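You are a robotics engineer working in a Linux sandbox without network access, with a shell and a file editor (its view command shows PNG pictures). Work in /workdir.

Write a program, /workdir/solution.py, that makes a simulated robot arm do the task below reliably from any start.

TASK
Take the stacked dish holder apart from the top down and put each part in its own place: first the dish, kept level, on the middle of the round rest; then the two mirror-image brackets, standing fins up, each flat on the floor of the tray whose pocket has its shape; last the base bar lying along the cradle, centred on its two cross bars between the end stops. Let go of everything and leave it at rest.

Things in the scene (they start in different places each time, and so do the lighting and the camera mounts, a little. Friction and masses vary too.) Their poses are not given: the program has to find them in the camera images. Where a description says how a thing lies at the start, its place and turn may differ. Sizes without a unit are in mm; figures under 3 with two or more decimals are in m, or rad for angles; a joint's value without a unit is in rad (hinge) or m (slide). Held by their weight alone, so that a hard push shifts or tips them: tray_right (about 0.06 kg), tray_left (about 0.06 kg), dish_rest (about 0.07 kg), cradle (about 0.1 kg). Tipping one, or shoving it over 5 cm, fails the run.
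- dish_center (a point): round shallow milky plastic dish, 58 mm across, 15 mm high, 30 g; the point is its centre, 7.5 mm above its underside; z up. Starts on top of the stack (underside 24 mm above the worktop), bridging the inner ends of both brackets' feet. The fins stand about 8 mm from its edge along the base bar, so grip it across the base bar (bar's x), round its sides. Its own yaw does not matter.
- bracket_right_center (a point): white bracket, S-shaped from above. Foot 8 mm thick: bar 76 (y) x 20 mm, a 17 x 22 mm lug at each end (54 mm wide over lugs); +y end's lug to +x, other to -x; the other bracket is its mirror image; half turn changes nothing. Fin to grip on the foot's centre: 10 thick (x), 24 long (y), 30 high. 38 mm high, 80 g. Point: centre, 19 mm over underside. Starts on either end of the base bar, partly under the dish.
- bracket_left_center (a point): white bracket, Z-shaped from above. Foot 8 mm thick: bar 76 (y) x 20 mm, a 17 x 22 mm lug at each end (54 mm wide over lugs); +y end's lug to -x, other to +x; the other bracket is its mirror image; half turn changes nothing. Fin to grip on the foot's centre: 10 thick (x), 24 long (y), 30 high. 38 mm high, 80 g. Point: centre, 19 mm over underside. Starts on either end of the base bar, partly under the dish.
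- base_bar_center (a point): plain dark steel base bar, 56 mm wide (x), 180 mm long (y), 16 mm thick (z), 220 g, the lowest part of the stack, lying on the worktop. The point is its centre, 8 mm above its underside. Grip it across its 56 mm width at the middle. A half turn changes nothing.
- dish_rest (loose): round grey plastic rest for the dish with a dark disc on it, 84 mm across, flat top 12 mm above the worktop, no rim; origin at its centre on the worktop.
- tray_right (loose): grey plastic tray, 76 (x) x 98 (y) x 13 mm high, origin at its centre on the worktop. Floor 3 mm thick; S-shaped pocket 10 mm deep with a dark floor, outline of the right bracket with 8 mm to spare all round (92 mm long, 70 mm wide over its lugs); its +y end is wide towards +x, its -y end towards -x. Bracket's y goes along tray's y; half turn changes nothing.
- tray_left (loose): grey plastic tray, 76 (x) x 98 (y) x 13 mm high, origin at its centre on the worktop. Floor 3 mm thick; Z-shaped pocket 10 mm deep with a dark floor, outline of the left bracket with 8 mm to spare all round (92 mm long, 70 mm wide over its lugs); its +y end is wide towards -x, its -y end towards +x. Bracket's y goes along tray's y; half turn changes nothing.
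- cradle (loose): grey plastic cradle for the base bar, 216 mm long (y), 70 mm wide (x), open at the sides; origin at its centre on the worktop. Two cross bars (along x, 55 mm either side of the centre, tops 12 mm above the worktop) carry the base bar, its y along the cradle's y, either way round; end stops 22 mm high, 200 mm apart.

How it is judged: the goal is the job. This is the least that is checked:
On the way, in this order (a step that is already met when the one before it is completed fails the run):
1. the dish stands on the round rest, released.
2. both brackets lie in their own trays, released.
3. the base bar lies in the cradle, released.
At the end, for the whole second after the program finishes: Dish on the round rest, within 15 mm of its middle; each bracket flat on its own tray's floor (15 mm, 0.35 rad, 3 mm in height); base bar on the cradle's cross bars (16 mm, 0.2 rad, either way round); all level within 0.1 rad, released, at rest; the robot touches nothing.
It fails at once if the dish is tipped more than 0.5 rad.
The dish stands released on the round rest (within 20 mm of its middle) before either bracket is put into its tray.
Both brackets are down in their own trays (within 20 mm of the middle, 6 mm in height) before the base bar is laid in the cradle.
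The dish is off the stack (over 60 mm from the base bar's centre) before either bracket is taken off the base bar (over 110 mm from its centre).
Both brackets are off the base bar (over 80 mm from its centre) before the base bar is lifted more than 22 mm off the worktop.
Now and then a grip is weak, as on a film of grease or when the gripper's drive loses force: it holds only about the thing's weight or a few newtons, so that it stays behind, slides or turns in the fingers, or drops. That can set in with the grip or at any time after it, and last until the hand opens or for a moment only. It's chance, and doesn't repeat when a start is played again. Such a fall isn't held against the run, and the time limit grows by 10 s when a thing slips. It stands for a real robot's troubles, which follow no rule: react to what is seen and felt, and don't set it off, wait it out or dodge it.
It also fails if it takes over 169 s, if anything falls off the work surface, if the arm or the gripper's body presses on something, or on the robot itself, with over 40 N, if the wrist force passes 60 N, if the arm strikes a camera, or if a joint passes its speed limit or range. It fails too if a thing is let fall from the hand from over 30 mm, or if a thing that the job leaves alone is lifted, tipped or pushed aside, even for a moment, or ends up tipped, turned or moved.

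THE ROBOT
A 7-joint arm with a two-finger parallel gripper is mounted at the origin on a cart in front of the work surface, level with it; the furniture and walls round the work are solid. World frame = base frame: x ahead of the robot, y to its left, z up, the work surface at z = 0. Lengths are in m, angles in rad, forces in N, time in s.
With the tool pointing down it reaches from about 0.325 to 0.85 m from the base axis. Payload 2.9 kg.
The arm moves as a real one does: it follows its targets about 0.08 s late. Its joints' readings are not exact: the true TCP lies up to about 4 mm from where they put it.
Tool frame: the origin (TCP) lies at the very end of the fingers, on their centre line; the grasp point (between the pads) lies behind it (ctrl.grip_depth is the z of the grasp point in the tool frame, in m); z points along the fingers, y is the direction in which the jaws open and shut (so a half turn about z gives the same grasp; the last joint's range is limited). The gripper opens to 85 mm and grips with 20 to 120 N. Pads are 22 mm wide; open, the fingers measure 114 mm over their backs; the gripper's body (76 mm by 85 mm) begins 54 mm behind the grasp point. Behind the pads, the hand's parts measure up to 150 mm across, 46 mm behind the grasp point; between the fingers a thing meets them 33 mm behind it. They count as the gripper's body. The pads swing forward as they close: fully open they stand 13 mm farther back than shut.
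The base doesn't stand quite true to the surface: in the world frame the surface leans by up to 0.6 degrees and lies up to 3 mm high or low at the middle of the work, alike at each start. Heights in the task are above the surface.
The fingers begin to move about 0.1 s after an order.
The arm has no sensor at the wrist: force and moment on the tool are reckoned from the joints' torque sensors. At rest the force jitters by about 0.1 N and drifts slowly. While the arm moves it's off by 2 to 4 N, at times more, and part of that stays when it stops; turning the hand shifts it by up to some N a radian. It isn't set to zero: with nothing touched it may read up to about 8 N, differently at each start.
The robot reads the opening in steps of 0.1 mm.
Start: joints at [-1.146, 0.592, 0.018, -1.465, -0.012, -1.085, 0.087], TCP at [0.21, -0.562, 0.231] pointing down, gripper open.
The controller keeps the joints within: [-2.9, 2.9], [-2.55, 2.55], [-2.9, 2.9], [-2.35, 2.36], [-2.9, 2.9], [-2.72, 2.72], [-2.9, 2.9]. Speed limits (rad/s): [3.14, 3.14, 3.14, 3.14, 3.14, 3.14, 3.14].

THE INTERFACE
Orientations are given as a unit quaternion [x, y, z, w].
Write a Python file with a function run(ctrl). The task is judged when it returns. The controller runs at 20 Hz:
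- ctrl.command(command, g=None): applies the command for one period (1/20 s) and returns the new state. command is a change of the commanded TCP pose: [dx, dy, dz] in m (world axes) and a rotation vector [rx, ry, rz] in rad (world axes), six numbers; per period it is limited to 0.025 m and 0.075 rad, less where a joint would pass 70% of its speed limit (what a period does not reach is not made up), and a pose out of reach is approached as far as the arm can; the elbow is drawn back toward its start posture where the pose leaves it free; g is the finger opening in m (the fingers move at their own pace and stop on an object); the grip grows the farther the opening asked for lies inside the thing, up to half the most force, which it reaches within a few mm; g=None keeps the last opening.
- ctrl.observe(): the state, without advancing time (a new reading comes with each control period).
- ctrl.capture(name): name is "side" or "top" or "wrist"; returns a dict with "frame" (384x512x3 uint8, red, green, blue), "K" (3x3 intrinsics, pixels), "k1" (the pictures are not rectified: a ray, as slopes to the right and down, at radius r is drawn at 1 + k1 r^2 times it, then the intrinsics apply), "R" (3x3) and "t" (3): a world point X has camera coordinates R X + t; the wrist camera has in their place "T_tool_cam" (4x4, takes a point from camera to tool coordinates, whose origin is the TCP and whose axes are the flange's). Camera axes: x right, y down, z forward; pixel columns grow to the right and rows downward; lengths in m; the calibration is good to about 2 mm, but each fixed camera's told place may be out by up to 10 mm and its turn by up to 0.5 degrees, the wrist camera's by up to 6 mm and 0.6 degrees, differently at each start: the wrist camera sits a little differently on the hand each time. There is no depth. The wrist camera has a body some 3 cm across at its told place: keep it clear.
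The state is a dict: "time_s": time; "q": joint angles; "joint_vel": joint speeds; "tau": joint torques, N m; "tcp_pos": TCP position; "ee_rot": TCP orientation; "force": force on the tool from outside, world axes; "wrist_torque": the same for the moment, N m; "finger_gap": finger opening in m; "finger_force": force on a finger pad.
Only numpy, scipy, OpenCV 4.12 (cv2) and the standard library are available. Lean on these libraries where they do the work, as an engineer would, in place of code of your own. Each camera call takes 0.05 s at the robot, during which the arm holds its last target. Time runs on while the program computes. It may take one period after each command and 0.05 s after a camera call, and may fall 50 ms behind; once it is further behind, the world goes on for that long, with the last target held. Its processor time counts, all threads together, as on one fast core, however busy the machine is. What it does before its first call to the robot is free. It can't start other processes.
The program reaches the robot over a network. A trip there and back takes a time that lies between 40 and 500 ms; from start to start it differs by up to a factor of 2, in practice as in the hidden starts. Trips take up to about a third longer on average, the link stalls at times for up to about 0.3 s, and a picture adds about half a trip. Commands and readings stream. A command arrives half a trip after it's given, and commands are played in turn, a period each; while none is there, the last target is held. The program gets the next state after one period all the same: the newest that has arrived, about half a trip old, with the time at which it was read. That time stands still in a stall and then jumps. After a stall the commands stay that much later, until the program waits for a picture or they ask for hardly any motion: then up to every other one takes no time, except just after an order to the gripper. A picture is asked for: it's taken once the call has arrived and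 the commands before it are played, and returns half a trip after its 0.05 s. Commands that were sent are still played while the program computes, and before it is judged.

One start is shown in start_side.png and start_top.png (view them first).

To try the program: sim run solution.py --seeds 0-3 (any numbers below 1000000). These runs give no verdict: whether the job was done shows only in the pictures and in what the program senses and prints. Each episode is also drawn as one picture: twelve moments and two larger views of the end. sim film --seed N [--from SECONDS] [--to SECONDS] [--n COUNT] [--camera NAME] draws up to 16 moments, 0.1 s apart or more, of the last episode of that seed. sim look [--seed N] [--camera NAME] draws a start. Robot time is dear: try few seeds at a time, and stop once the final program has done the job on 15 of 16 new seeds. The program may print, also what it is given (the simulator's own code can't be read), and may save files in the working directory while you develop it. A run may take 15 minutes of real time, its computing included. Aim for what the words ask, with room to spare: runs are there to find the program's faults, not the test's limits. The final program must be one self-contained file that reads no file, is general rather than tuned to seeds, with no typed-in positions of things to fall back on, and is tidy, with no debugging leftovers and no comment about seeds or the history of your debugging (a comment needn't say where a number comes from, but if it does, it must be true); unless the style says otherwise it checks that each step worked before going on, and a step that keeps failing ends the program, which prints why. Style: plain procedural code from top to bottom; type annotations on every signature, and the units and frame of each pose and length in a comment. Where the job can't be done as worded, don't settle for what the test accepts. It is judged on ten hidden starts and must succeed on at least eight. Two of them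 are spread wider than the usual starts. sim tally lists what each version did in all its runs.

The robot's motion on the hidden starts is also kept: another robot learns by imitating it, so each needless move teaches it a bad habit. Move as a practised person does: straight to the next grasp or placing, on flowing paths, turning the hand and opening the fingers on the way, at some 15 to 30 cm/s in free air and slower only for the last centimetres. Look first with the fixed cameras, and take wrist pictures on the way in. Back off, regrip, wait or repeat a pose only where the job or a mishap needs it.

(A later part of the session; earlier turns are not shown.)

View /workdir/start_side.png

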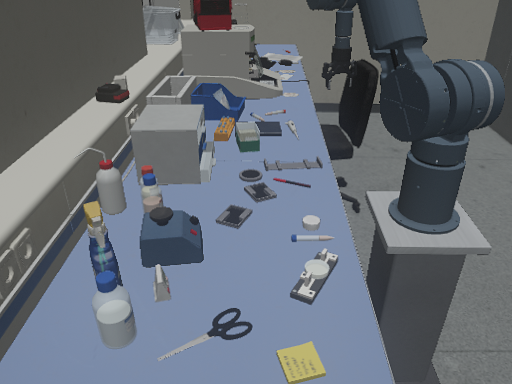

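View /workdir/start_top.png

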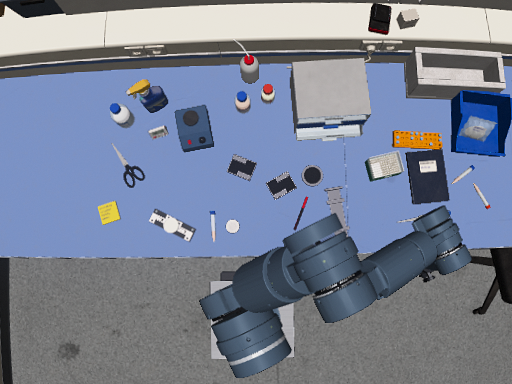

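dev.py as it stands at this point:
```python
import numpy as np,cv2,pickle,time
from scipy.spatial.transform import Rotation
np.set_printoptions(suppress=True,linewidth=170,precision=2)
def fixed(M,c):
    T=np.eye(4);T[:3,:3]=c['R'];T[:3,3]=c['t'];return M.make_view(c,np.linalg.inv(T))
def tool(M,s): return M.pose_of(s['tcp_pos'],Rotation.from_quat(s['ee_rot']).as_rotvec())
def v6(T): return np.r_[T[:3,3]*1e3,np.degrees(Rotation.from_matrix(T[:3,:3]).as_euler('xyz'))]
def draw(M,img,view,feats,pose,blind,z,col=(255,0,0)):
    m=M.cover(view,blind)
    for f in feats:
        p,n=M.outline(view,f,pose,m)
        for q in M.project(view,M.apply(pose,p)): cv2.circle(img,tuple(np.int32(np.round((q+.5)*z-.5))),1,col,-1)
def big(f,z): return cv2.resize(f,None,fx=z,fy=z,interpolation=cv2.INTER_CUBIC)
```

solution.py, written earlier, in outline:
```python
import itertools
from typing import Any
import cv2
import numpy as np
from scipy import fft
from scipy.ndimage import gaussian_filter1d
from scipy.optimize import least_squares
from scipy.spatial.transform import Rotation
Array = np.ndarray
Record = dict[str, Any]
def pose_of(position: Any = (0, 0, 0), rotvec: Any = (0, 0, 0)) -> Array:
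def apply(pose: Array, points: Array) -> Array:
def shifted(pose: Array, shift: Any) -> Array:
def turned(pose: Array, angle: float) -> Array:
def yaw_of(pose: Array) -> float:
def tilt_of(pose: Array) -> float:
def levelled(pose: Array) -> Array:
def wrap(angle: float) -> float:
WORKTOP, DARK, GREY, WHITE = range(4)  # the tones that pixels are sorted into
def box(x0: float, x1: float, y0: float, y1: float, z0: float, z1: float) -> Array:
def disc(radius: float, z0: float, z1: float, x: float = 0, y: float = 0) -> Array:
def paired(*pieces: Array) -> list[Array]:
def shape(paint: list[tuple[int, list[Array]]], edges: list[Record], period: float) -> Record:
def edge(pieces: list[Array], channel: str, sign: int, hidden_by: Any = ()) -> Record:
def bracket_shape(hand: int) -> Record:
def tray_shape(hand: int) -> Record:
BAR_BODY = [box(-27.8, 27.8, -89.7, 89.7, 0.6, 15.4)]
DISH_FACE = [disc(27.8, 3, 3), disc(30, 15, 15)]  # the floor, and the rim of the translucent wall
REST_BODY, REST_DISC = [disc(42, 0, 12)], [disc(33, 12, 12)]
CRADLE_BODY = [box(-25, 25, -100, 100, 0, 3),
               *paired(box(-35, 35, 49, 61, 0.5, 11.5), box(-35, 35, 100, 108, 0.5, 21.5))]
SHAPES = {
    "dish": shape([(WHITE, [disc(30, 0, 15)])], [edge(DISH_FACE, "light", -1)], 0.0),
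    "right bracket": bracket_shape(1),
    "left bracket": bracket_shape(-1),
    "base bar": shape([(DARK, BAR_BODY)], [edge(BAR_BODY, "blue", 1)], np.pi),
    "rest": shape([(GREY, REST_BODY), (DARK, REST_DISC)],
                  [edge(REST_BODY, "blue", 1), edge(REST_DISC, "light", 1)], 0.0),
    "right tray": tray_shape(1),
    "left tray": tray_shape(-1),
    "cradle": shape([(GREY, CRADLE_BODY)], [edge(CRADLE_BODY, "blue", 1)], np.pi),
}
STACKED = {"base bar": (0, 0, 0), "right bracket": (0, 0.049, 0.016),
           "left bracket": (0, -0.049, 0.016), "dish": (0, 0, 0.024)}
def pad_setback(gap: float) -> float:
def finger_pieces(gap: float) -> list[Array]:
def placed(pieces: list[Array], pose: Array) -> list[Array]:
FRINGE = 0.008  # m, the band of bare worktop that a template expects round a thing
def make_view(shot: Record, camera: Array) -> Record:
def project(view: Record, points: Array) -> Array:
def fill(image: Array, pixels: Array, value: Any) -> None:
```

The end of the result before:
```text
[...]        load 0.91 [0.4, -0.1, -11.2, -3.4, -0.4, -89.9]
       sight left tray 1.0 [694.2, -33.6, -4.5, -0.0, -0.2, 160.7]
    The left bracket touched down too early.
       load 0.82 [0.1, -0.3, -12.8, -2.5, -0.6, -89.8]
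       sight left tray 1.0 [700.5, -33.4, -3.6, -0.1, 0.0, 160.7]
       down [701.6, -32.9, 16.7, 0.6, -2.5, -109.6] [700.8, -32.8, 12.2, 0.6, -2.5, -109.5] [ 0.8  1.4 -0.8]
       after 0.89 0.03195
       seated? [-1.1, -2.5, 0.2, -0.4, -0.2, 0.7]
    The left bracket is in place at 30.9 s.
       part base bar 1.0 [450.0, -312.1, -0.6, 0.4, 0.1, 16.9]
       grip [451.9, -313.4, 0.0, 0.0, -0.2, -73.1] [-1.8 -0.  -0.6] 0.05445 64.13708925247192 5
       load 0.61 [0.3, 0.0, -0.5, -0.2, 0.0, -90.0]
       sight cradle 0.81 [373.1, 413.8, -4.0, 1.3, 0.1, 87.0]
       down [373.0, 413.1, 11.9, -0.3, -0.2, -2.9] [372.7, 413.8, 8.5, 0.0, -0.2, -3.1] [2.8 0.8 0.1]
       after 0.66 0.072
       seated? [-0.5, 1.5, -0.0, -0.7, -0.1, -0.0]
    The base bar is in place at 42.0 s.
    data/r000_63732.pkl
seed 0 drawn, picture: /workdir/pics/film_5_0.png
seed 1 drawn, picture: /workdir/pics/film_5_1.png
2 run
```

```bash
cd /workdir; cat > wrap.txt <<'E'


_run = run
def run(ctrl):
    import pickle, glob, traceback
    n = 'data/r%03d.pkl' % len(glob.glob('data/r*.pkl'))
    import os, time
    while True:
        try: F = open(n, 'xb'); break
        except FileExistsError: n = n[:-4] + 'x.pkl'
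    print(n)
    def log(*a): pickle.dump(a, F); F.flush()
    class W:
        def command(s, c, g=None):
            r = ctrl.command(c, g); log('c', np.array(c), g, r); return r
        def observe(s):
            r = ctrl.observe(); log('o', r); return r
        def capture(s, n):
            r = ctrl.capture(n); log('p', n, r); return r
    try: _run(W())
    except Exception: print(traceback.format_exc())
E
cat >> dev.py <<'E'
def load(n):
    f=open(n,'rb');L=[]
    try:
        while 1:L.append(pickle.load(f))
    except Exception: pass
    return L[0] if isinstance(L[0],list) else L
def replay(M,n,img=True,quiet=False):
    """re-run M's perception on the logged pictures, drawing every fit"""
    L=load(n);P=[(l[2],L[i+1][1] if L[i+1][0]=='o' else None) for i,l in enumerate(L[:-1]) if l[0]=='p']
    return L,P
E
cat > t8.py <<'E'
from dev import *
import solution as M
L,P=replay(M,'data/r000_63732.pkl')
ims=[p['frame'] for p,s in P[3:]]
while len(ims)%4: ims.append(ims[0]*0)
cv2.imwrite('m.png',np.vstack([np.hstack(ims[i:i+4]) for i in range(0,len(ims),4)])[...,::-1])
c=None
for l in L:
    if l[0]=='o' and c is None:c=l[1]['tcp_pos'].copy()
    if l[0]=='p':print('PIC')
    if l[0]=='o':print('   obs',l[1]['time_s'],(l[1]['tcp_pos']-c)*1e3)
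    if l[0]=='c':
        c=c+l[1][:3];s=l[3]
        if 3.5<s['time_s']<11 or 21<s['time_s']<27.5:print('%.2f'%s['time_s'],c*1e3,(s['tcp_pos']-c)*1e3,s['force'],l[2],round(s['finger_gap']*1e3,1),round(s['finger_force']))
E
python3 t8.py
```

View /workdir/m.png

```text
PIC
PIC
PIC
   obs 1.175 [0. 0. 0.]
PIC
   obs 3.6 [-0.71 -1.24  1.48]
3.64 [ 444.13 -301.22   94.81] [-0.75 -1.    1.7 ] [ 0.3  -2.18 -0.51] None 78.0 0
3.70 [ 444.79 -301.94   94.  ] [-1.45 -0.29  2.45] [ 0.04 -2.16 -0.87] None 78.0 0
3.74 [ 445.97 -303.34   92.22] [-2.74  1.12  3.96] [ 0.38 -1.86 -0.9 ] None 78.0 0
3.79 [ 447.48 -305.2    89.18] [-4.52  3.21  6.45] [-0.19 -1.19 -1.68] None 78.0 0
3.84 [ 449.02 -307.12   84.77] [-6.2   5.21 10.52] [-0.42 -0.96 -1.89] None 78.0 0
3.90 [ 450.24 -308.61   79.09] [-7.56  6.69 15.82] [-0.44 -1.5  -0.36] None 78.0 0
3.95 [ 450.97 -309.41   72.5 ] [-8.74  7.73 21.36] [ 0.31 -2.03  0.38] None 78.0 0
4.00 [ 451.34 -309.68   65.53] [-9.52  8.14 26.11] [-0.63 -2.1  -0.39] None 78.0 0
4.05 [ 451.66 -309.83   58.59] [-9.5   8.   29.33] [-1.03 -1.24  0.05] None 78.0 0
4.09 [ 452.07 -310.13   51.41] [-8.26  6.69 32.54] [ 0.05 -2.02 -1.45] None 78.0 0
4.12 [ 452.62 -310.7    44.74] [-7.05  5.6  35.5 ] [-0.15 -3.99  0.4 ] None 78.0 0
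4.17 [ 453.01 -311.17   39.02] [-5.1   4.12 34.7 ] [ 0.57 -2.76  0.92] None 78.0 0
4.25 [ 453.1  -311.39   34.63] [-4.12  3.31 27.69] [-0.72 -2.69  0.19] None 78.0 0
4.30 [ 453.07 -311.46   31.61] [-3.8   2.93 23.25] [-0.3  -2.27 -0.03] None 78.0 0
4.35 [ 453.05 -311.48   29.62] [-3.26  2.35 18.2 ] [-1.31 -1.83 -1.4 ] None 78.0 0
4.39 [ 453.02 -311.45   28.19] [-3.34  2.09 13.9 ] [-0.15 -3.31 -0.86] None 78.0 0
4.44 [ 453.09 -311.48   26.98] [-3.75  1.93  8.98] [ 0.69 -3.67 -0.99] None 78.0 0
4.49 [ 453.26 -311.54   25.82] [-4.16  1.76  5.58] [ 1.1  -3.54 -0.99] None 78.0 0
4.55 [ 453.45 -311.6    24.65] [-4.22  1.42  3.58] [ 0.31 -1.72 -1.32] None 78.0 0
4.59 [ 453.59 -311.59   23.58] [-3.83  0.95  3.67] [-0.91 -2.24 -0.71] None 78.0 0
4.65 [ 453.63 -311.52   22.8 ] [-2.36 -0.06  4.27] [-0.79 -3.18  0.05] None 78.0 0
4.69 [ 453.43 -311.32   22.55] [-1.32 -0.73  4.53] [-0.96 -2.21 -0.35] None 78.0 0
4.74 [ 453.15 -311.08   22.39] [-0.44 -1.33  4.42] [-0.48 -1.63 -0.86] None 78.0 0
4.79 [ 452.84 -310.83   22.2 ] [ 0.05 -1.8   4.08] [-0.39 -1.56  0.05] None 78.0 0
4.84 [ 452.58 -310.59   21.95] [ 0.49 -2.15  3.43] [ 0.42 -2.15  1.19] None 78.0 0
4.90 [ 452.35 -310.37   21.71] [ 0.48 -2.2   2.27] [-0.17 -2.53  0.86] None 78.0 0
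4.92 [ 452.35 -310.37   21.71] [ 0.31 -2.13  1.78] [-0.59 -3.23 -0.28] 0.055 78.0 0
4.99 [ 452.35 -310.37   21.71] [ 0.36 -2.26  1.21] [-0.02 -3.92 -0.08] 0.055 78.0 0
5.04 [ 452.35 -310.37   21.71] [ 0.71 -2.44  1.22] [ 0.08 -2.79  0.42] 0.055 78.0 0
5.09 [ 452.35 -310.37   21.71] [ 1.1  -2.67  1.27] [-0.24 -2.86  0.33] 0.055 78.0 0
5.15 [ 452.35 -310.37   21.71] [ 1.35 -2.88  1.24] [ 0.21 -2.18  0.9 ] 0.055 78.0 0
5.19 [ 452.35 -310.37   21.71] [ 1.39 -2.9   1.23] [ 0.   -2.15  0.88] 0.055 76.6 0
5.25 [ 452.35 -310.37   21.71] [ 1.43 -2.89  1.26] [ 0.05 -1.68  0.92] 0.055 68.8 0
5.30 [ 452.35 -310.37   21.71] [ 1.39 -2.89  1.25] [-0.18 -1.73  1.15] 0.055 61.6 0
5.35 [ 452.35 -310.37   21.71] [ 1.76 -3.19  1.93] [-3.9  -0.89  2.65] 0.055 56.4 61
5.39 [ 452.35 -310.37   21.71] [ 2.13 -3.32  1.99] [ 0.75 -3.33  0.95] 0.055 56.2 63
5.45 [ 452.35 -310.37   21.82] [ 2.1  -3.33  1.78] [ 2.4  -2.16 12.2 ] None 56.2 65
5.50 [ 452.35 -310.37   22.33] [ 2.09 -3.34  1.25] [ 0.29 -1.8  15.62] None 56.2 65
5.55 [ 452.35 -310.37   23.63] [ 2.08 -3.33 -0.03] [ 0.86 -3.36 11.47] None 56.2 65
5.59 [ 452.35 -310.37   26.07] [ 2.09 -3.32 -2.48] [ 0.38 -3.14 13.65] None 56.2 65
5.65 [ 452.35 -310.37   29.86] [ 2.09 -3.31 -6.27] [-0.21 -4.15 12.82] None 56.2 65
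5.70 [ 452.35 -310.37   35.  ] [  2.09  -3.32 -11.41] [ 0.02 -3.93 12.76] None 56.2 65
5.73 [ 452.35 -310.37   41.28] [  2.09  -3.31 -17.69] [-0.1  -4.07 13.11] None 56.2 65
5.80 [ 452.35 -310.37   48.24] [  2.09  -3.31 -24.65] [-0.13 -4.54 12.94] None 56.2 65
5.83 [ 452.01 -310.28   55.29] [  2.44  -3.4  -31.7 ] [-0.16 -4.57 13.  ] None 56.2 65
5.89 [ 451.78 -309.9    61.64] [  2.5   -3.4  -37.95] [ 0.7  -4.21 -0.34] None 56.2 63
5.94 [ 451.71 -308.93   66.83] [  0.53  -2.49 -41.66] [-0.19 -2.94 -3.39] None 56.2 63
6.00 [ 451.86 -307.     70.67] [ -1.88  -3.35 -38.89] [-0.57 -3.75 -3.45] None 56.2 63
6.04 [ 452.26 -303.76   73.14] [ -3.58  -6.44 -34.55] [ 1.17 -2.91 -2.91] None 56.2 63
6.09 [ 452.96 -298.96   74.47] [ -4.69 -11.47 -26.73] [ 0.26 -2.08 -3.51] None 56.2 63
6.15 [ 453.98 -292.43   75.01] [ -5.15 -18.3  -16.41] [-0.76 -2.68 -1.65] None 56.2 63
6.20 [ 455.31 -284.19   75.13] [ -5.66 -26.13  -8.72] [-2.07 -2.13 -1.29] None 56.2 63
6.24 [ 456.92 -274.38   75.15] [ -6.34 -34.86  -3.87] [-0.81 -3.06 -0.73] None 56.2 63
6.30 [ 458.77 -263.26   75.16] [ -5.79 -43.41   0.68] [-1.94 -2.95 -2.18] None 56.2 63
6.34 [ 460.8  -251.18   75.17] [ -5.24 -52.65   2.56] [-0.92 -5.68 -1.97] None 56.2 63
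6.38 [ 462.93 -238.5    75.18] [ -5.84 -60.46   3.22] [ 0.63 -6.21  0.5 ] None 56.2 63
6.45 [ 465.12 -225.54   75.18] [ -9.55 -60.59   1.8 ] [ 0.66 -4.53 -0.98] None 56.2 63
6.50 [ 467.32 -212.5    75.19] [-12.97 -62.08   0.59] [-0.28 -4.79 -1.14] None 56.2 63
6.54 [ 469.53 -199.46   75.19] [-14.68 -65.43   0.12] [ 0.01 -2.45 -2.29] None 56.2 63
6.60 [ 471.75 -186.42   75.19] [-14.01 -64.68   0.02] [ 0.56 -4.71 -1.82] None 56.2 63
6.64 [ 473.96 -173.38   75.2 ] [-14.13 -67.18   0.12] [ 0.64 -2.95 -1.06] None 56.2 63
6.69 [ 476.18 -160.34   75.2 ] [-13.94 -67.12   0.33] [-0.35 -4.26 -0.82] None 56.2 63
6.74 [ 478.4 -147.3   75.2] [-13.86 -66.92   0.51] [ 0.14 -4.74 -0.8 ] None 56.2 63
6.80 [ 480.62 -134.26   75.2 ] [-13.41 -64.62   0.65] [ 1.69 -3.58 -1.65] None 56.2 63
6.85 [ 482.84 -121.22   75.2 ] [-13.4  -64.57   0.73] [-0.33 -3.15 -1.93] None 56.2 63
6.90 [ 485.06 -108.18   75.2 ] [-13.43 -64.56   0.76] [ 0.88 -4.15 -2.65] None 56.2 63
6.94 [487.29 -95.14  75.2 ] [-13.84 -66.74   0.78] [ 0.55 -3.21 -0.04] None 56.2 63
7.00 [489.51 -82.1   75.2 ] [-13.52 -64.56   0.78] [ 1.31 -4.57 -1.01] None 56.2 63
7.04 [491.73 -69.07  75.2 ] [-13.94 -66.75   0.78] [ 0.72 -4.01 -2.52] None 56.2 63
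7.09 [493.96 -56.03  75.2 ] [-14.   -66.76   0.78] [-0.48 -3.22 -1.15] None 56.2 63
7.12 [496.18 -42.99  75.2 ] [-14.78 -71.11   0.79] [-0.59 -5.24 -0.48] None 56.2 63
7.19 [498.41 -29.95  75.2 ] [-14.12 -66.78   0.81] [ 1.02 -5.09 -1.34] None 56.2 63
7.25 [500.63 -16.91  75.2 ] [-13.76 -64.6    1.02] [-1.38 -3.77 -2.27] None 56.2 63
7.29 [502.86  -3.87  75.2 ] [-14.48 -66.78   1.21] [-0.09 -4.52 -0.9 ] None 56.2 63
7.35 [505.08   9.17  75.2 ] [-15.05 -64.65   1.34] [ 0.03 -5.46 -1.72] None 56.2 63
7.38 [507.31  22.21  75.2 ] [-16.51 -69.07   1.41] [-0.41 -5.11 -2.05] None 56.2 63
7.45 [509.53  35.25  75.2 ] [-17.19 -64.96   1.74] [-2.01 -3.12 -1.47] None 56.2 63
7.49 [511.75  48.21  75.2 ] [-16.68 -67.2    2.44] [-0.82 -2.85 -0.53] None 56.2 63
7.55 [513.91  60.89  75.2 ] [-13.73 -64.72   4.04] [-0.53 -4.92 -1.53] None 56.2 63
7.58 [515.97  72.96  75.2 ] [-13.   -68.05   4.75] [ 1.05 -3.81 -1.53] None 56.2 63
7.64 [517.87  84.08  75.21] [-12.27 -63.86   5.07] [ 1.21 -4.83 -0.04] None 56.2 63
7.69 [519.54  93.89  75.21] [-12.2  -60.61   5.  ] [-0.18 -2.98 -1.82] None 56.2 63
7.75 [520.95 102.13  75.21] [-11.23 -53.61   4.87] [ 0.82 -4.84 -0.21] None 56.2 63
7.79 [522.06 108.65  75.21] [-10.69 -49.48   4.75] [ 0.69 -3.46 -2.04] None 56.2 63
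7.84 [522.88 113.45  75.21] [ -9.59 -42.06   4.68] [ 0.09 -2.34 -2.13] None 56.2 63
7.90 [523.43 116.68  75.21] [ -8.06 -32.16   4.67] [-0.29 -3.31 -1.4 ] None 56.2 63
7.94 [523.76 118.6   75.21] [ -7.08 -25.76   4.65] [ 1.67 -3.91 -0.13] None 56.2 63
8.00 [523.93 119.56  75.21] [ -5.69 -16.97   4.65] [ 0.6  -3.18 -1.44] None 56.2 63
8.04 [523.99 119.92  75.21] [ -4.86 -11.83   4.66] [-0.96 -3.64 -0.28] None 56.2 63
8.10 [524.   120.    75.21] [-3.47 -6.74  4.53] [-0.07 -3.21 -0.51] None 56.2 63
8.15 [524.   120.    75.21] [-2.3  -4.58  4.07] [ 0.44 -2.36 -0.16] None 56.2 63
8.20 [524.   120.    75.21] [-1.7  -2.98  3.2 ] [ 0.36 -3.01 -0.62] None 56.2 63
8.25 [524.   120.    75.21] [-1.69 -1.79  2.21] [-1.07 -2.03 -1.03] None 56.2 63
PIC
   obs 8.5583 [-1.89  0.64  0.53]
8.60 [524.38 119.62  75.13] [-2.24  1.07  0.62] [-0.88 -3.59 -0.6 ] None 56.2 63
8.65 [525.09 118.56  74.92] [-2.91  2.05  0.85] [-0.91 -3.77 -0.53] None 56.2 63
8.69 [526.33 116.38  74.2 ] [-4.18  4.23  1.54] [-1.08 -3.81 -0.52] None 56.2 63
8.75 [528.05 113.2   72.53] [-5.88  7.51  3.2 ] [-0.85 -3.49 -0.52] None 56.2 63
8.80 [529.93 109.6   69.54] [-7.76 11.21  6.18] [-0.97 -3.59 -0.38] None 56.2 63
8.85 [531.6  106.4   65.07] [-9.28 14.94 10.48] [-1.76 -3.1   0.21] None 56.2 63
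8.91 [532.78 104.08  59.28] [-8.76 17.07 15.89] [-1.88 -2.75 -0.46] None 56.2 63
8.95 [533.22 102.82  52.55] [-7.71 16.42 22.01] [-1.33 -0.71 -1.93] None 56.2 63
8.99 [533.26 102.61  45.29] [-6.23 13.05 28.29] [-0.28 -0.53 -1.35] None 56.2 63
9.06 [533.24 102.61  38.04] [-3.26  6.46 32.66] [ 1.6  -1.7   0.54] None 56.2 63
9.11 [533.06 102.61  31.3 ] [-2.49  1.84 35.41] [-1.19 -4.09  0.44] None 56.2 63
9.15 [533.06 102.61  25.52] [-3.27 -1.39 36.72] [ 0.99 -4.55  1.44] None 56.2 63
9.20 [533.36 103.18  21.09] [-3.01 -3.81 34.53] [-0.5  -3.65  0.85] None 56.2 63
9.26 [533.6  103.76  18.03] [ 0.07 -3.47 28.84] [-0.35 -2.46 -0.45] None 56.2 63
9.30 [533.31 104.07  16.02] [ 1.41 -2.41 24.21] [ 0.56 -1.9  -0.73] None 56.2 63
9.36 [532.9  104.14  14.59] [ 2.19 -0.83 16.72] [ 0.3  -4.09 -0.7 ] None 56.2 63
9.41 [532.47 103.95  13.38] [ 1.85 -0.2  11.34] [ 0.68 -2.55 -2.39] None 56.2 63
9.46 [532.23 103.72  12.22] [0.73 0.1  7.24] [ 1.12 -3.15 -1.28] None 56.2 63
9.51 [532.27 103.6   11.05] [-0.17  0.52  4.93] [ 0.76 -2.71 -0.18] None 56.2 63
9.54 [532.46 103.54   9.98] [-0.62  0.75  4.7 ] [ 0.04 -1.74 -0.58] None 56.2 63
9.60 [532.63 103.51   9.2 ] [-0.78  0.85  4.5 ] [ 0.66 -1.84  0.09] None 56.2 63
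9.65 [532.7  103.48   9.  ] [-0.81  0.87  4.47] [ 0.67 -2.37  1.03] None 56.2 63
9.70 [532.7  103.43   8.91] [-0.78  0.86  4.21] [ 0.94 -1.61  0.92] None 56.2 63
9.75 [532.7  103.43   8.91] [-0.68  0.42  3.77] [-0.44 -1.78  1.43] 0.078 56.2 63
9.80 [532.7  103.43   8.91] [-0.21  0.14  3.17] [-1.54 -2.94  0.99] 0.078 56.2 63
9.85 [532.7  103.43   8.91] [-0.2   0.14  2.11] [-1.41 -1.04  7.58] 0.078 56.2 64
9.90 [532.7  103.43   8.91] [-0.22  0.3   1.67] [-2.91 -0.43 12.62] None 56.2 65
9.96 [532.7  103.43   8.91] [-0.23  0.35  1.53] [-3.09 -0.41 14.96] None 56.2 65
10.00 [532.7  103.43   8.91] [-0.22  0.28  1.46] [-1.36 -2.98  3.27] None 57.7 18
PIC
   obs 10.325 [-1.17  0.18  0.48]
10.38 [532.7  103.43   9.02] [-1.04  0.25  0.25] [ 0.96 -3.83 -0.59] None 78.0 0
10.42 [532.7  103.43   9.55] [-1.21  0.19 -0.33] [ 0.53 -3.87 -0.64] None 78.0 0
10.47 [532.7  103.43  10.89] [-0.99  0.22 -1.57] [ 1.39 -3.13 -0.22] None 78.0 0
10.52 [532.7  103.43  13.4 ] [-1.05  0.22 -4.08] [ 1.28 -2.99 -0.15] None 78.0 0
10.56 [532.7  103.43  17.31] [-1.12  0.23 -8.05] [ 0.92 -2.87 -0.6 ] None 78.0 0
10.62 [532.7  103.43  22.61] [ -1.08   0.2  -13.32] [ 1.43 -3.19 -1.08] None 78.0 0
10.67 [532.7  103.43  29.08] [ -1.     0.03 -19.76] [ 1.12 -2.93 -0.97] None 78.0 0
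10.70 [532.7  103.43  36.37] [ -0.88  -0.16 -27.02] [ 1.02 -2.97 -1.31] None 78.0 0
10.78 [532.7  103.43  44.07] [ -0.81  -0.44 -34.59] [ 1.49 -3.45 -1.24] None 78.0 0
10.81 [532.7  103.43  51.88] [ -1.49  -0.47 -41.68] [ 2.54 -3.17 -3.04] None 78.0 0
10.87 [532.55 103.38  59.73] [ -3.82  -0.58 -45.22] [ 1.01 -2.82 -2.85] 0.032 78.0 0
10.93 [532.36 103.05  67.45] [ -4.35   0.04 -44.79] [-0.32 -3.9  -5.25] 0.032 78.0 0
10.97 [532.04 102.12  74.75] [ -3.74   1.37 -43.25] [ 0.87 -2.34 -1.59] 0.032 78.0 0
PIC
   obs 13.3583 [-1.31 -0.76  0.6 ]
PIC
   obs 17.275 [-1.22 -1.67  2.01]
PIC
   obs 19.275 [-2.5  -0.18 -1.85]
21.02 [ 467.71 -341.35   95.  ] [ 7.28 54.02  7.53] [ 0.03 -2.1  -0.27] 0.032 31.9 0
21.07 [ 466.75 -347.86   95.  ] [ 6.18 47.71  7.51] [ 0.86 -3.3  -0.49] 0.032 31.9 0
21.12 [ 466.03 -352.65   95.  ] [ 4.85 40.11  7.48] [ 0.31 -2.34 -1.42] 0.032 31.9 0
21.18 [ 465.55 -355.87   95.  ] [ 3.06 29.91  7.39] [ 1.75 -2.26 -1.31] 0.032 31.9 0
21.23 [ 465.27 -357.79   95.  ] [ 1.87 23.25  7.29] [-0.3  -2.2  -0.41] 0.032 31.9 0
21.27 [ 465.13 -358.76   95.  ] [ 0.45 15.32  7.14] [ 0.03 -1.19 -1.7 ] 0.032 31.9 0
21.33 [ 465.07 -359.12   95.  ] [-0.87  7.53  6.92] [-0.69 -2.24 -1.17] 0.032 31.9 0
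21.38 [ 465.06 -359.19   95.  ] [-1.28  2.88  6.31] [-0.07 -3.08  0.36] 0.032 31.9 0
21.43 [ 465.06 -359.19   95.  ] [-1.33  0.71  5.3 ] [ 0.02 -2.53 -0.2 ] None 31.9 0
21.48 [ 465.06 -359.19   95.  ] [-1.31 -0.44  3.7 ] [-0.95 -1.84  0.08] None 31.9 0
21.53 [ 465.06 -359.19   95.  ] [-1.3  -0.56  2.6 ] [ 1.06 -1.6   0.41] None 31.9 0
PIC
   obs 21.8417 [-0.76 -0.05  1.  ]
21.89 [ 465.24 -359.18   94.71] [-1.06 -0.12  1.14] [-0.13 -2.47  0.51] None 31.9 0
21.93 [ 465.54 -359.36   93.95] [-1.46  0.03  1.77] [-0.63 -2.64  0.24] None 31.9 0
21.99 [ 465.96 -359.7    92.27] [-2.04  0.31  3.24] [-0.54 -2.87 -0.7 ] None 31.9 0
22.04 [ 466.45 -360.08   89.29] [-2.59  0.67  6.1 ] [-0.2  -2.88 -0.49] None 31.9 0
22.09 [ 466.87 -360.41   84.87] [-3.05  0.97 10.43] [-0.   -2.62 -0.19] None 31.9 0
22.13 [ 467.15 -360.59   79.12] [-3.34  1.17 15.96] [-0.39 -2.99 -0.46] None 31.9 0
22.19 [ 467.32 -360.63   72.4 ] [-3.77  1.42 21.76] [-0.64 -2.62 -0.15] None 31.9 0
22.24 [ 467.5  -360.68   65.19] [-3.99  1.41 27.49] [ 1.25 -3.32  1.33] None 31.9 0
22.29 [ 467.72 -360.76   57.97] [-4.6   1.61 32.3 ] [ 0.17 -2.89  1.55] None 31.9 0
22.33 [ 468.04 -360.91   51.25] [-4.99  1.63 35.6 ] [ 0.34 -1.3   0.94] None 31.9 0
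22.39 [ 468.39 -361.06   45.49] [-3.69  0.23 34.6 ] [ 0.11 -1.91  1.29] None 31.9 0
22.43 [ 468.47 -360.98   41.07] [-2.36 -0.81 33.52] [-1.14 -2.29 -0.46] None 31.9 0
22.48 [ 468.36 -360.78   38.03] [-0.82 -1.57 29.78] [-0.02 -2.88  0.76] None 31.9 0
22.54 [ 468.08 -360.53   36.02] [ 1.17 -2.38 23.52] [ 0.58 -2.32  0.19] None 31.9 0
22.59 [ 467.62 -360.25   34.6 ] [ 2.35 -2.88 17.74] [-0.02 -2.1   1.19] None 31.9 0
22.64 [ 467.17 -360.     33.39] [ 2.16 -2.57 12.16] [ 0.23 -2.83  0.14] None 31.9 0
22.69 [ 466.93 -359.89   32.22] [ 1.2  -1.74  7.66] [ 1.91 -2.79 -1.33] None 31.9 0
22.73 [ 466.92 -359.93   31.05] [ 0.31 -1.    5.52] [ 1.32 -3.63 -1.31] None 31.9 0
22.78 [ 467.03 -360.04   29.98] [-0.36 -0.47  4.42] [ 1.87 -3.55  0.44] None 31.9 0
22.84 [ 467.17 -360.15   29.2 ] [-0.66 -0.32  4.38] [ 1.48 -3.21  0.43] None 31.9 0
22.89 [ 467.24 -360.22   29.02] [-0.72 -0.41  4.39] [ 1.55 -2.53  1.16] None 31.9 0
22.94 [ 467.23 -360.21   28.94] [-0.76 -0.4   3.99] [ 1.31 -2.11  1.15] None 31.9 0
22.98 [ 467.23 -360.21   28.94] [-0.72 -0.34  3.56] [ 0.36 -2.48  0.75] 0.007 31.9 0
23.04 [ 467.23 -360.21   28.94] [-0.21 -0.55  2.98] [-0.73 -1.58  1.68] 0.007 31.9 0
23.09 [ 467.23 -360.21   28.94] [-0.34 -0.54  1.89] [-0.09 -0.62  1.2 ] 0.007 31.9 0
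23.14 [ 467.23 -360.21   28.94] [-0.8  -0.42  0.88] [ 0.32 -2.62  0.33] 0.007 31.9 0
23.19 [ 467.23 -360.21   28.94] [-0.86 -0.45  0.49] [ 0.46 -2.17  0.29] 0.007 31.9 0
23.24 [ 467.23 -360.21   28.94] [-0.8  -0.52  0.43] [ 0.81 -2.43  0.13] 0.007 29.5 0
23.28 [ 467.23 -360.21   28.94] [-0.75 -0.6   0.44] [ 0.75 -2.27  0.54] 0.007 23.7 0
23.33 [ 467.23 -360.21   28.94] [-0.69 -0.69  0.45] [ 0.54 -2.63  0.47] 0.007 16.2 0
23.38 [ 467.23 -360.21   28.94] [-0.68 -0.73  0.49] [ 2.21  2.3  30.95] 0.007 9.0 48
23.44 [ 467.23 -360.21   28.94] [-0.33 -0.92  0.69] [ 1.68 -2.44 -1.1 ] 0.007 8.8 60
23.49 [ 467.23 -360.21   29.04] [-0.39 -0.88  0.45] [ 2.97 -2.33  8.68] None 8.8 61
23.53 [ 467.23 -360.21   29.56] [-0.71 -0.78 -0.05] [ 2.54 -2.25  3.86] None 8.8 61
23.57 [ 467.23 -360.21   30.85] [-0.73 -0.77 -1.36] [ 2.45 -1.43  7.52] None 8.8 61
23.64 [ 467.23 -360.21   33.29] [-0.73 -0.77 -3.8 ] [ 2.38 -1.17  9.57] None 8.8 61
23.68 [ 467.23 -360.21   37.07] [-0.73 -0.77 -7.58] [ 2.36 -1.09  9.69] None 8.8 61
23.74 [ 467.23 -360.21   42.2 ] [ -0.74  -0.77 -12.71] [ 2.29 -0.87 10.65] None 8.8 62
23.78 [ 467.23 -360.21   48.47] [ -0.73  -0.77 -18.98] [ 2.35 -0.61 11.18] None 8.8 62
23.84 [ 467.23 -360.21   55.52] [ -0.73  -0.77 -26.04] [ 2.34 -0.53 11.63] None 8.8 62
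23.88 [ 467.23 -360.21   62.87] [ -0.73  -0.77 -33.38] [ 2.21 -0.51 10.53] None 8.8 62
23.94 [ 467.13 -360.26   69.94] [ -1.11  -0.31 -40.25] [ 1.89 -1.79 -3.64] None 8.8 60
23.98 [ 467.22 -360.04   76.23] [ -2.34   0.26 -44.58] [ 0.18 -1.2  -4.26] None 8.8 60
24.04 [ 467.68 -359.29   81.37] [ -4.41   0.64 -42.57] [ 0.89 -3.92 -4.69] None 8.8 60
24.08 [ 468.7  -357.69   85.17] [ -6.13  -0.4  -39.54] [-0.05 -4.15 -4.96] None 8.8 60
24.14 [ 470.47 -354.96   87.61] [ -8.15  -2.98 -31.3 ] [-1.13 -2.23 -2.44] None 8.8 60
24.18 [ 473.14 -350.87   88.91] [-10.78  -7.16 -24.73] [ 0.59 -2.77 -2.17] None 8.8 60
24.24 [ 476.79 -345.28   89.43] [-13.82 -12.96 -15.28] [ 0.03 -2.8  -0.93] None 8.8 60
24.29 [ 481.43 -338.22   89.55] [-16.92 -20.83  -8.28] [ 0.36 -2.08 -2.3 ] None 8.8 60
24.34 [ 486.96 -329.79   89.55] [-21.15 -30.02  -3.06] [-0.65 -4.13 -1.89] None 8.8 60
24.38 [ 493.23 -320.23   89.55] [-26.36 -39.05  -0.92] [-1.36 -2.94 -1.9 ] None 8.8 60
24.44 [ 500.06 -309.85   89.55] [-29.57 -44.42   0.59] [-1.98 -4.31 -1.4 ] None 8.8 60
24.49 [ 507.22 -298.94   89.56] [-33.34 -49.59   0.56] [ 0.06 -3.19 -2.72] None 8.8 60
24.54 [ 514.55 -287.79   89.56] [-36.45 -54.25   0.98] [-0.84 -5.6  -3.39] None 8.8 60
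24.58 [ 521.93 -276.57   89.56] [-39.11 -58.84   1.68] [-0.27 -4.38 -3.27] None 8.8 60
24.64 [ 529.3  -265.35   89.56] [-38.74 -59.06   2.53] [-0.07 -3.74 -2.42] None 8.8 60
24.68 [ 536.68 -254.13   89.56] [-40.02 -61.62   3.27] [-0.82 -3.55 -2.33] None 8.8 60
24.74 [ 544.06 -242.9    89.56] [-38.12 -60.18   4.88] [-0.75 -4.16 -2.88] None 8.8 60
24.79 [ 551.44 -231.68   89.56] [-37.26 -60.3    6.15] [-0.92 -4.54 -1.4 ] None 8.8 60
24.84 [ 558.82 -220.46   89.56] [-36.85 -60.08   6.5 ] [-0.78 -5.21 -1.46] None 8.8 60
24.89 [ 566.2  -209.23   89.56] [-36.85 -59.77   6.39] [ 0.1  -3.27 -3.26] None 8.8 60
24.94 [ 573.58 -198.01   89.56] [-36.88 -59.56   6.28] [-1.01 -2.8  -2.59] None 8.8 60
24.98 [ 580.96 -186.78   89.56] [-38.15 -61.31   6.15] [-0.54 -5.36 -0.51] None 8.8 60
25.03 [ 588.34 -175.55   89.56] [-38.22 -61.21   6.  ] [-0.42 -5.25 -2.88] None 8.8 60
25.09 [ 595.72 -164.33   89.56] [-37.01 -59.27   5.94] [-0.11 -3.97 -1.5 ] None 8.8 60
25.14 [ 603.1  -153.1    89.56] [-37.01 -59.22   5.92] [-1.18 -4.34 -1.61] None 8.8 60
25.19 [ 610.49 -141.88   89.56] [-37.02 -59.17   5.9 ] [-2.47 -3.85 -2.09] None 8.8 60
25.24 [ 617.87 -130.65   89.56] [-37.02 -59.12   5.9 ] [-1.06 -4.01 -2.44] None 8.8 60
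25.29 [ 625.25 -119.42   89.56] [-37.04 -59.07   5.89] [-0.56 -4.72 -1.29] None 8.8 60
25.34 [ 632.63 -108.2    89.56] [-37.06 -59.03   5.87] [-2.17 -4.08 -2.19] None 8.8 60
25.39 [640.01 -96.97  89.56] [-37.08 -58.99   5.85] [-2.61 -5.38 -1.  ] None 8.8 60
25.44 [647.35 -85.81  89.56] [-37.07 -58.89   5.83] [-1.57 -3.45 -2.15] None 8.8 60
25.49 [654.53 -74.9   89.56] [-36.9  -58.55   5.81] [-1.14 -5.11 -2.6 ] None 8.8 60
25.52 [661.37 -64.5   89.56] [-38.85 -61.45   5.8 ] [-1.08 -5.66 -2.11] None 8.8 60
25.59 [667.66 -54.93  89.56] [-35.49 -56.26   5.84] [-2.09 -3.95 -1.52] None 8.8 60
25.63 [673.22 -46.48  89.56] [-35.07 -55.65   5.91] [-2.07 -5.32 -2.9 ] None 8.8 60
25.69 [677.88 -39.39  89.56] [-31.45 -50.25   6.04] [-0.8  -2.89 -2.4 ] None 8.8 60
25.74 [681.57 -33.77  89.56] [-28.21 -45.46   6.16] [-2.16 -4.63 -2.  ] None 8.8 60
25.79 [684.29 -29.64  89.56] [-24.32 -39.69   6.27] [-2.98 -4.77 -1.72] None 8.8 60
25.83 [686.12 -26.86  89.56] [-20.87 -34.39   6.22] [-1.46 -2.95 -1.6 ] None 8.8 60
25.89 [687.21 -25.21  89.56] [-15.22 -25.66   5.91] [-3.75 -3.61 -2.64] None 8.8 60
25.94 [687.75 -24.38  89.56] [-10.94 -18.66   5.56] [-0.36 -4.19 -2.29] None 8.8 60
25.98 [687.96 -24.06  89.56] [ -7.9  -13.72   5.31] [-0.69 -4.66 -0.86] None 8.8 60
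26.04 [688.   -24.    89.56] [-4.6  -8.56  5.06] [-1.68 -4.63 -2.32] None 8.8 60
26.08 [688.   -24.    89.56] [-2.98 -6.16  4.96] [-2.81 -5.04 -2.33] None 8.8 60
26.14 [688.   -24.    89.56] [-1.46 -4.14  4.73] [-4.39 -3.95 -2.92] None 8.8 60
26.18 [688.   -24.    89.56] [-1.   -3.29  4.25] [-3.37 -2.92 -2.77] None 8.8 60
PIC
   obs 26.4917 [0.44 2.9  1.84]
26.55 [687.9  -24.73  89.29] [0.68 3.61 2.32] [-2.12 -5.43 -2.71] None 8.8 60
26.59 [688.19 -25.64  88.88] [0.42 4.24 2.81] [-2.4  -4.73 -2.56] None 8.8 60
26.65 [688.99 -27.    88.  ] [-0.48  5.49  3.52] [-2.15 -4.6  -1.81] None 8.8 60
26.68 [690.23 -28.84  86.23] [-1.75  7.12  5.24] [-2.15 -4.63 -2.29] None 8.8 60
26.75 [691.64 -30.84  83.17] [-3.12  7.82  8.45] [-3.09 -4.52 -2.17] None 8.8 60
26.79 [692.88 -32.41  78.65] [-4.11  8.14 13.05] [-2.17 -3.17 -1.55] None 8.8 60
26.84 [693.68 -33.26  72.82] [-4.68  7.04 18.57] [-2.97 -3.19 -1.05] None 8.8 60
26.90 [693.98 -33.37  66.06] [-5.41  4.62 23.53] [-2.01 -2.28 -0.79] None 8.8 60
26.94 [694.09 -32.89  59.03] [-6.27  1.96 27.89] [-2.56 -2.54 -2.12] None 8.8 60
27.00 [694.35 -32.27  52.1 ] [-6.88 -2.9  29.53] [-2.11 -2.66 -1.47] None 8.8 60
27.05 [694.8  -31.38  44.81] [-6.71 -5.32 31.51] [-1.82 -4.96  0.57] None 8.8 60
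27.08 [695.31 -30.69  37.66] [-7.34 -5.42 34.6 ] [-0.65 -4.14 -0.14] None 8.8 60
27.15 [696.06 -30.56  31.01] [-9.72 -3.9  32.18] [-2.98 -4.06 -2.3 ] None 8.8 60
27.19 [696.99 -30.71  25.32] [-9.13 -3.69 32.35] [-2.46 -2.94 -2.7 ] None 8.8 60
27.25 [697.57 -30.78  20.94] [-6.37 -4.58 30.15] [-2.2  -3.02 -1.66] None 8.8 60
27.29 [697.6  -30.6   17.93] [-4.63 -5.31 28.67] [-2.79 -3.65 -1.21] None 8.8 60
27.35 [697.43 -30.23  15.94] [-2.95 -4.7  23.27] [-2.49 -2.89  0.37] None 8.8 60
27.40 [697.13 -29.96  14.52] [-2.1  -2.85 17.64] [-1.57 -2.82 -1.56] None 8.8 60
27.44 [696.91 -30.03  13.31] [-1.77 -0.93 13.17] [-2.86 -3.68 -1.  ] None 8.8 60
PIC
   obs 29.1417 [-1.97  0.07  0.72]
PIC
   obs 30.95 [-0.79  2.72  0.79]
PIC
   obs 33.9667 [-1.84 -2.12  4.04]
PIC
   obs 39.85 [-1.45  0.3   0.31]
PIC
   obs 42.0167 [-0.85  0.16  0.47]
```

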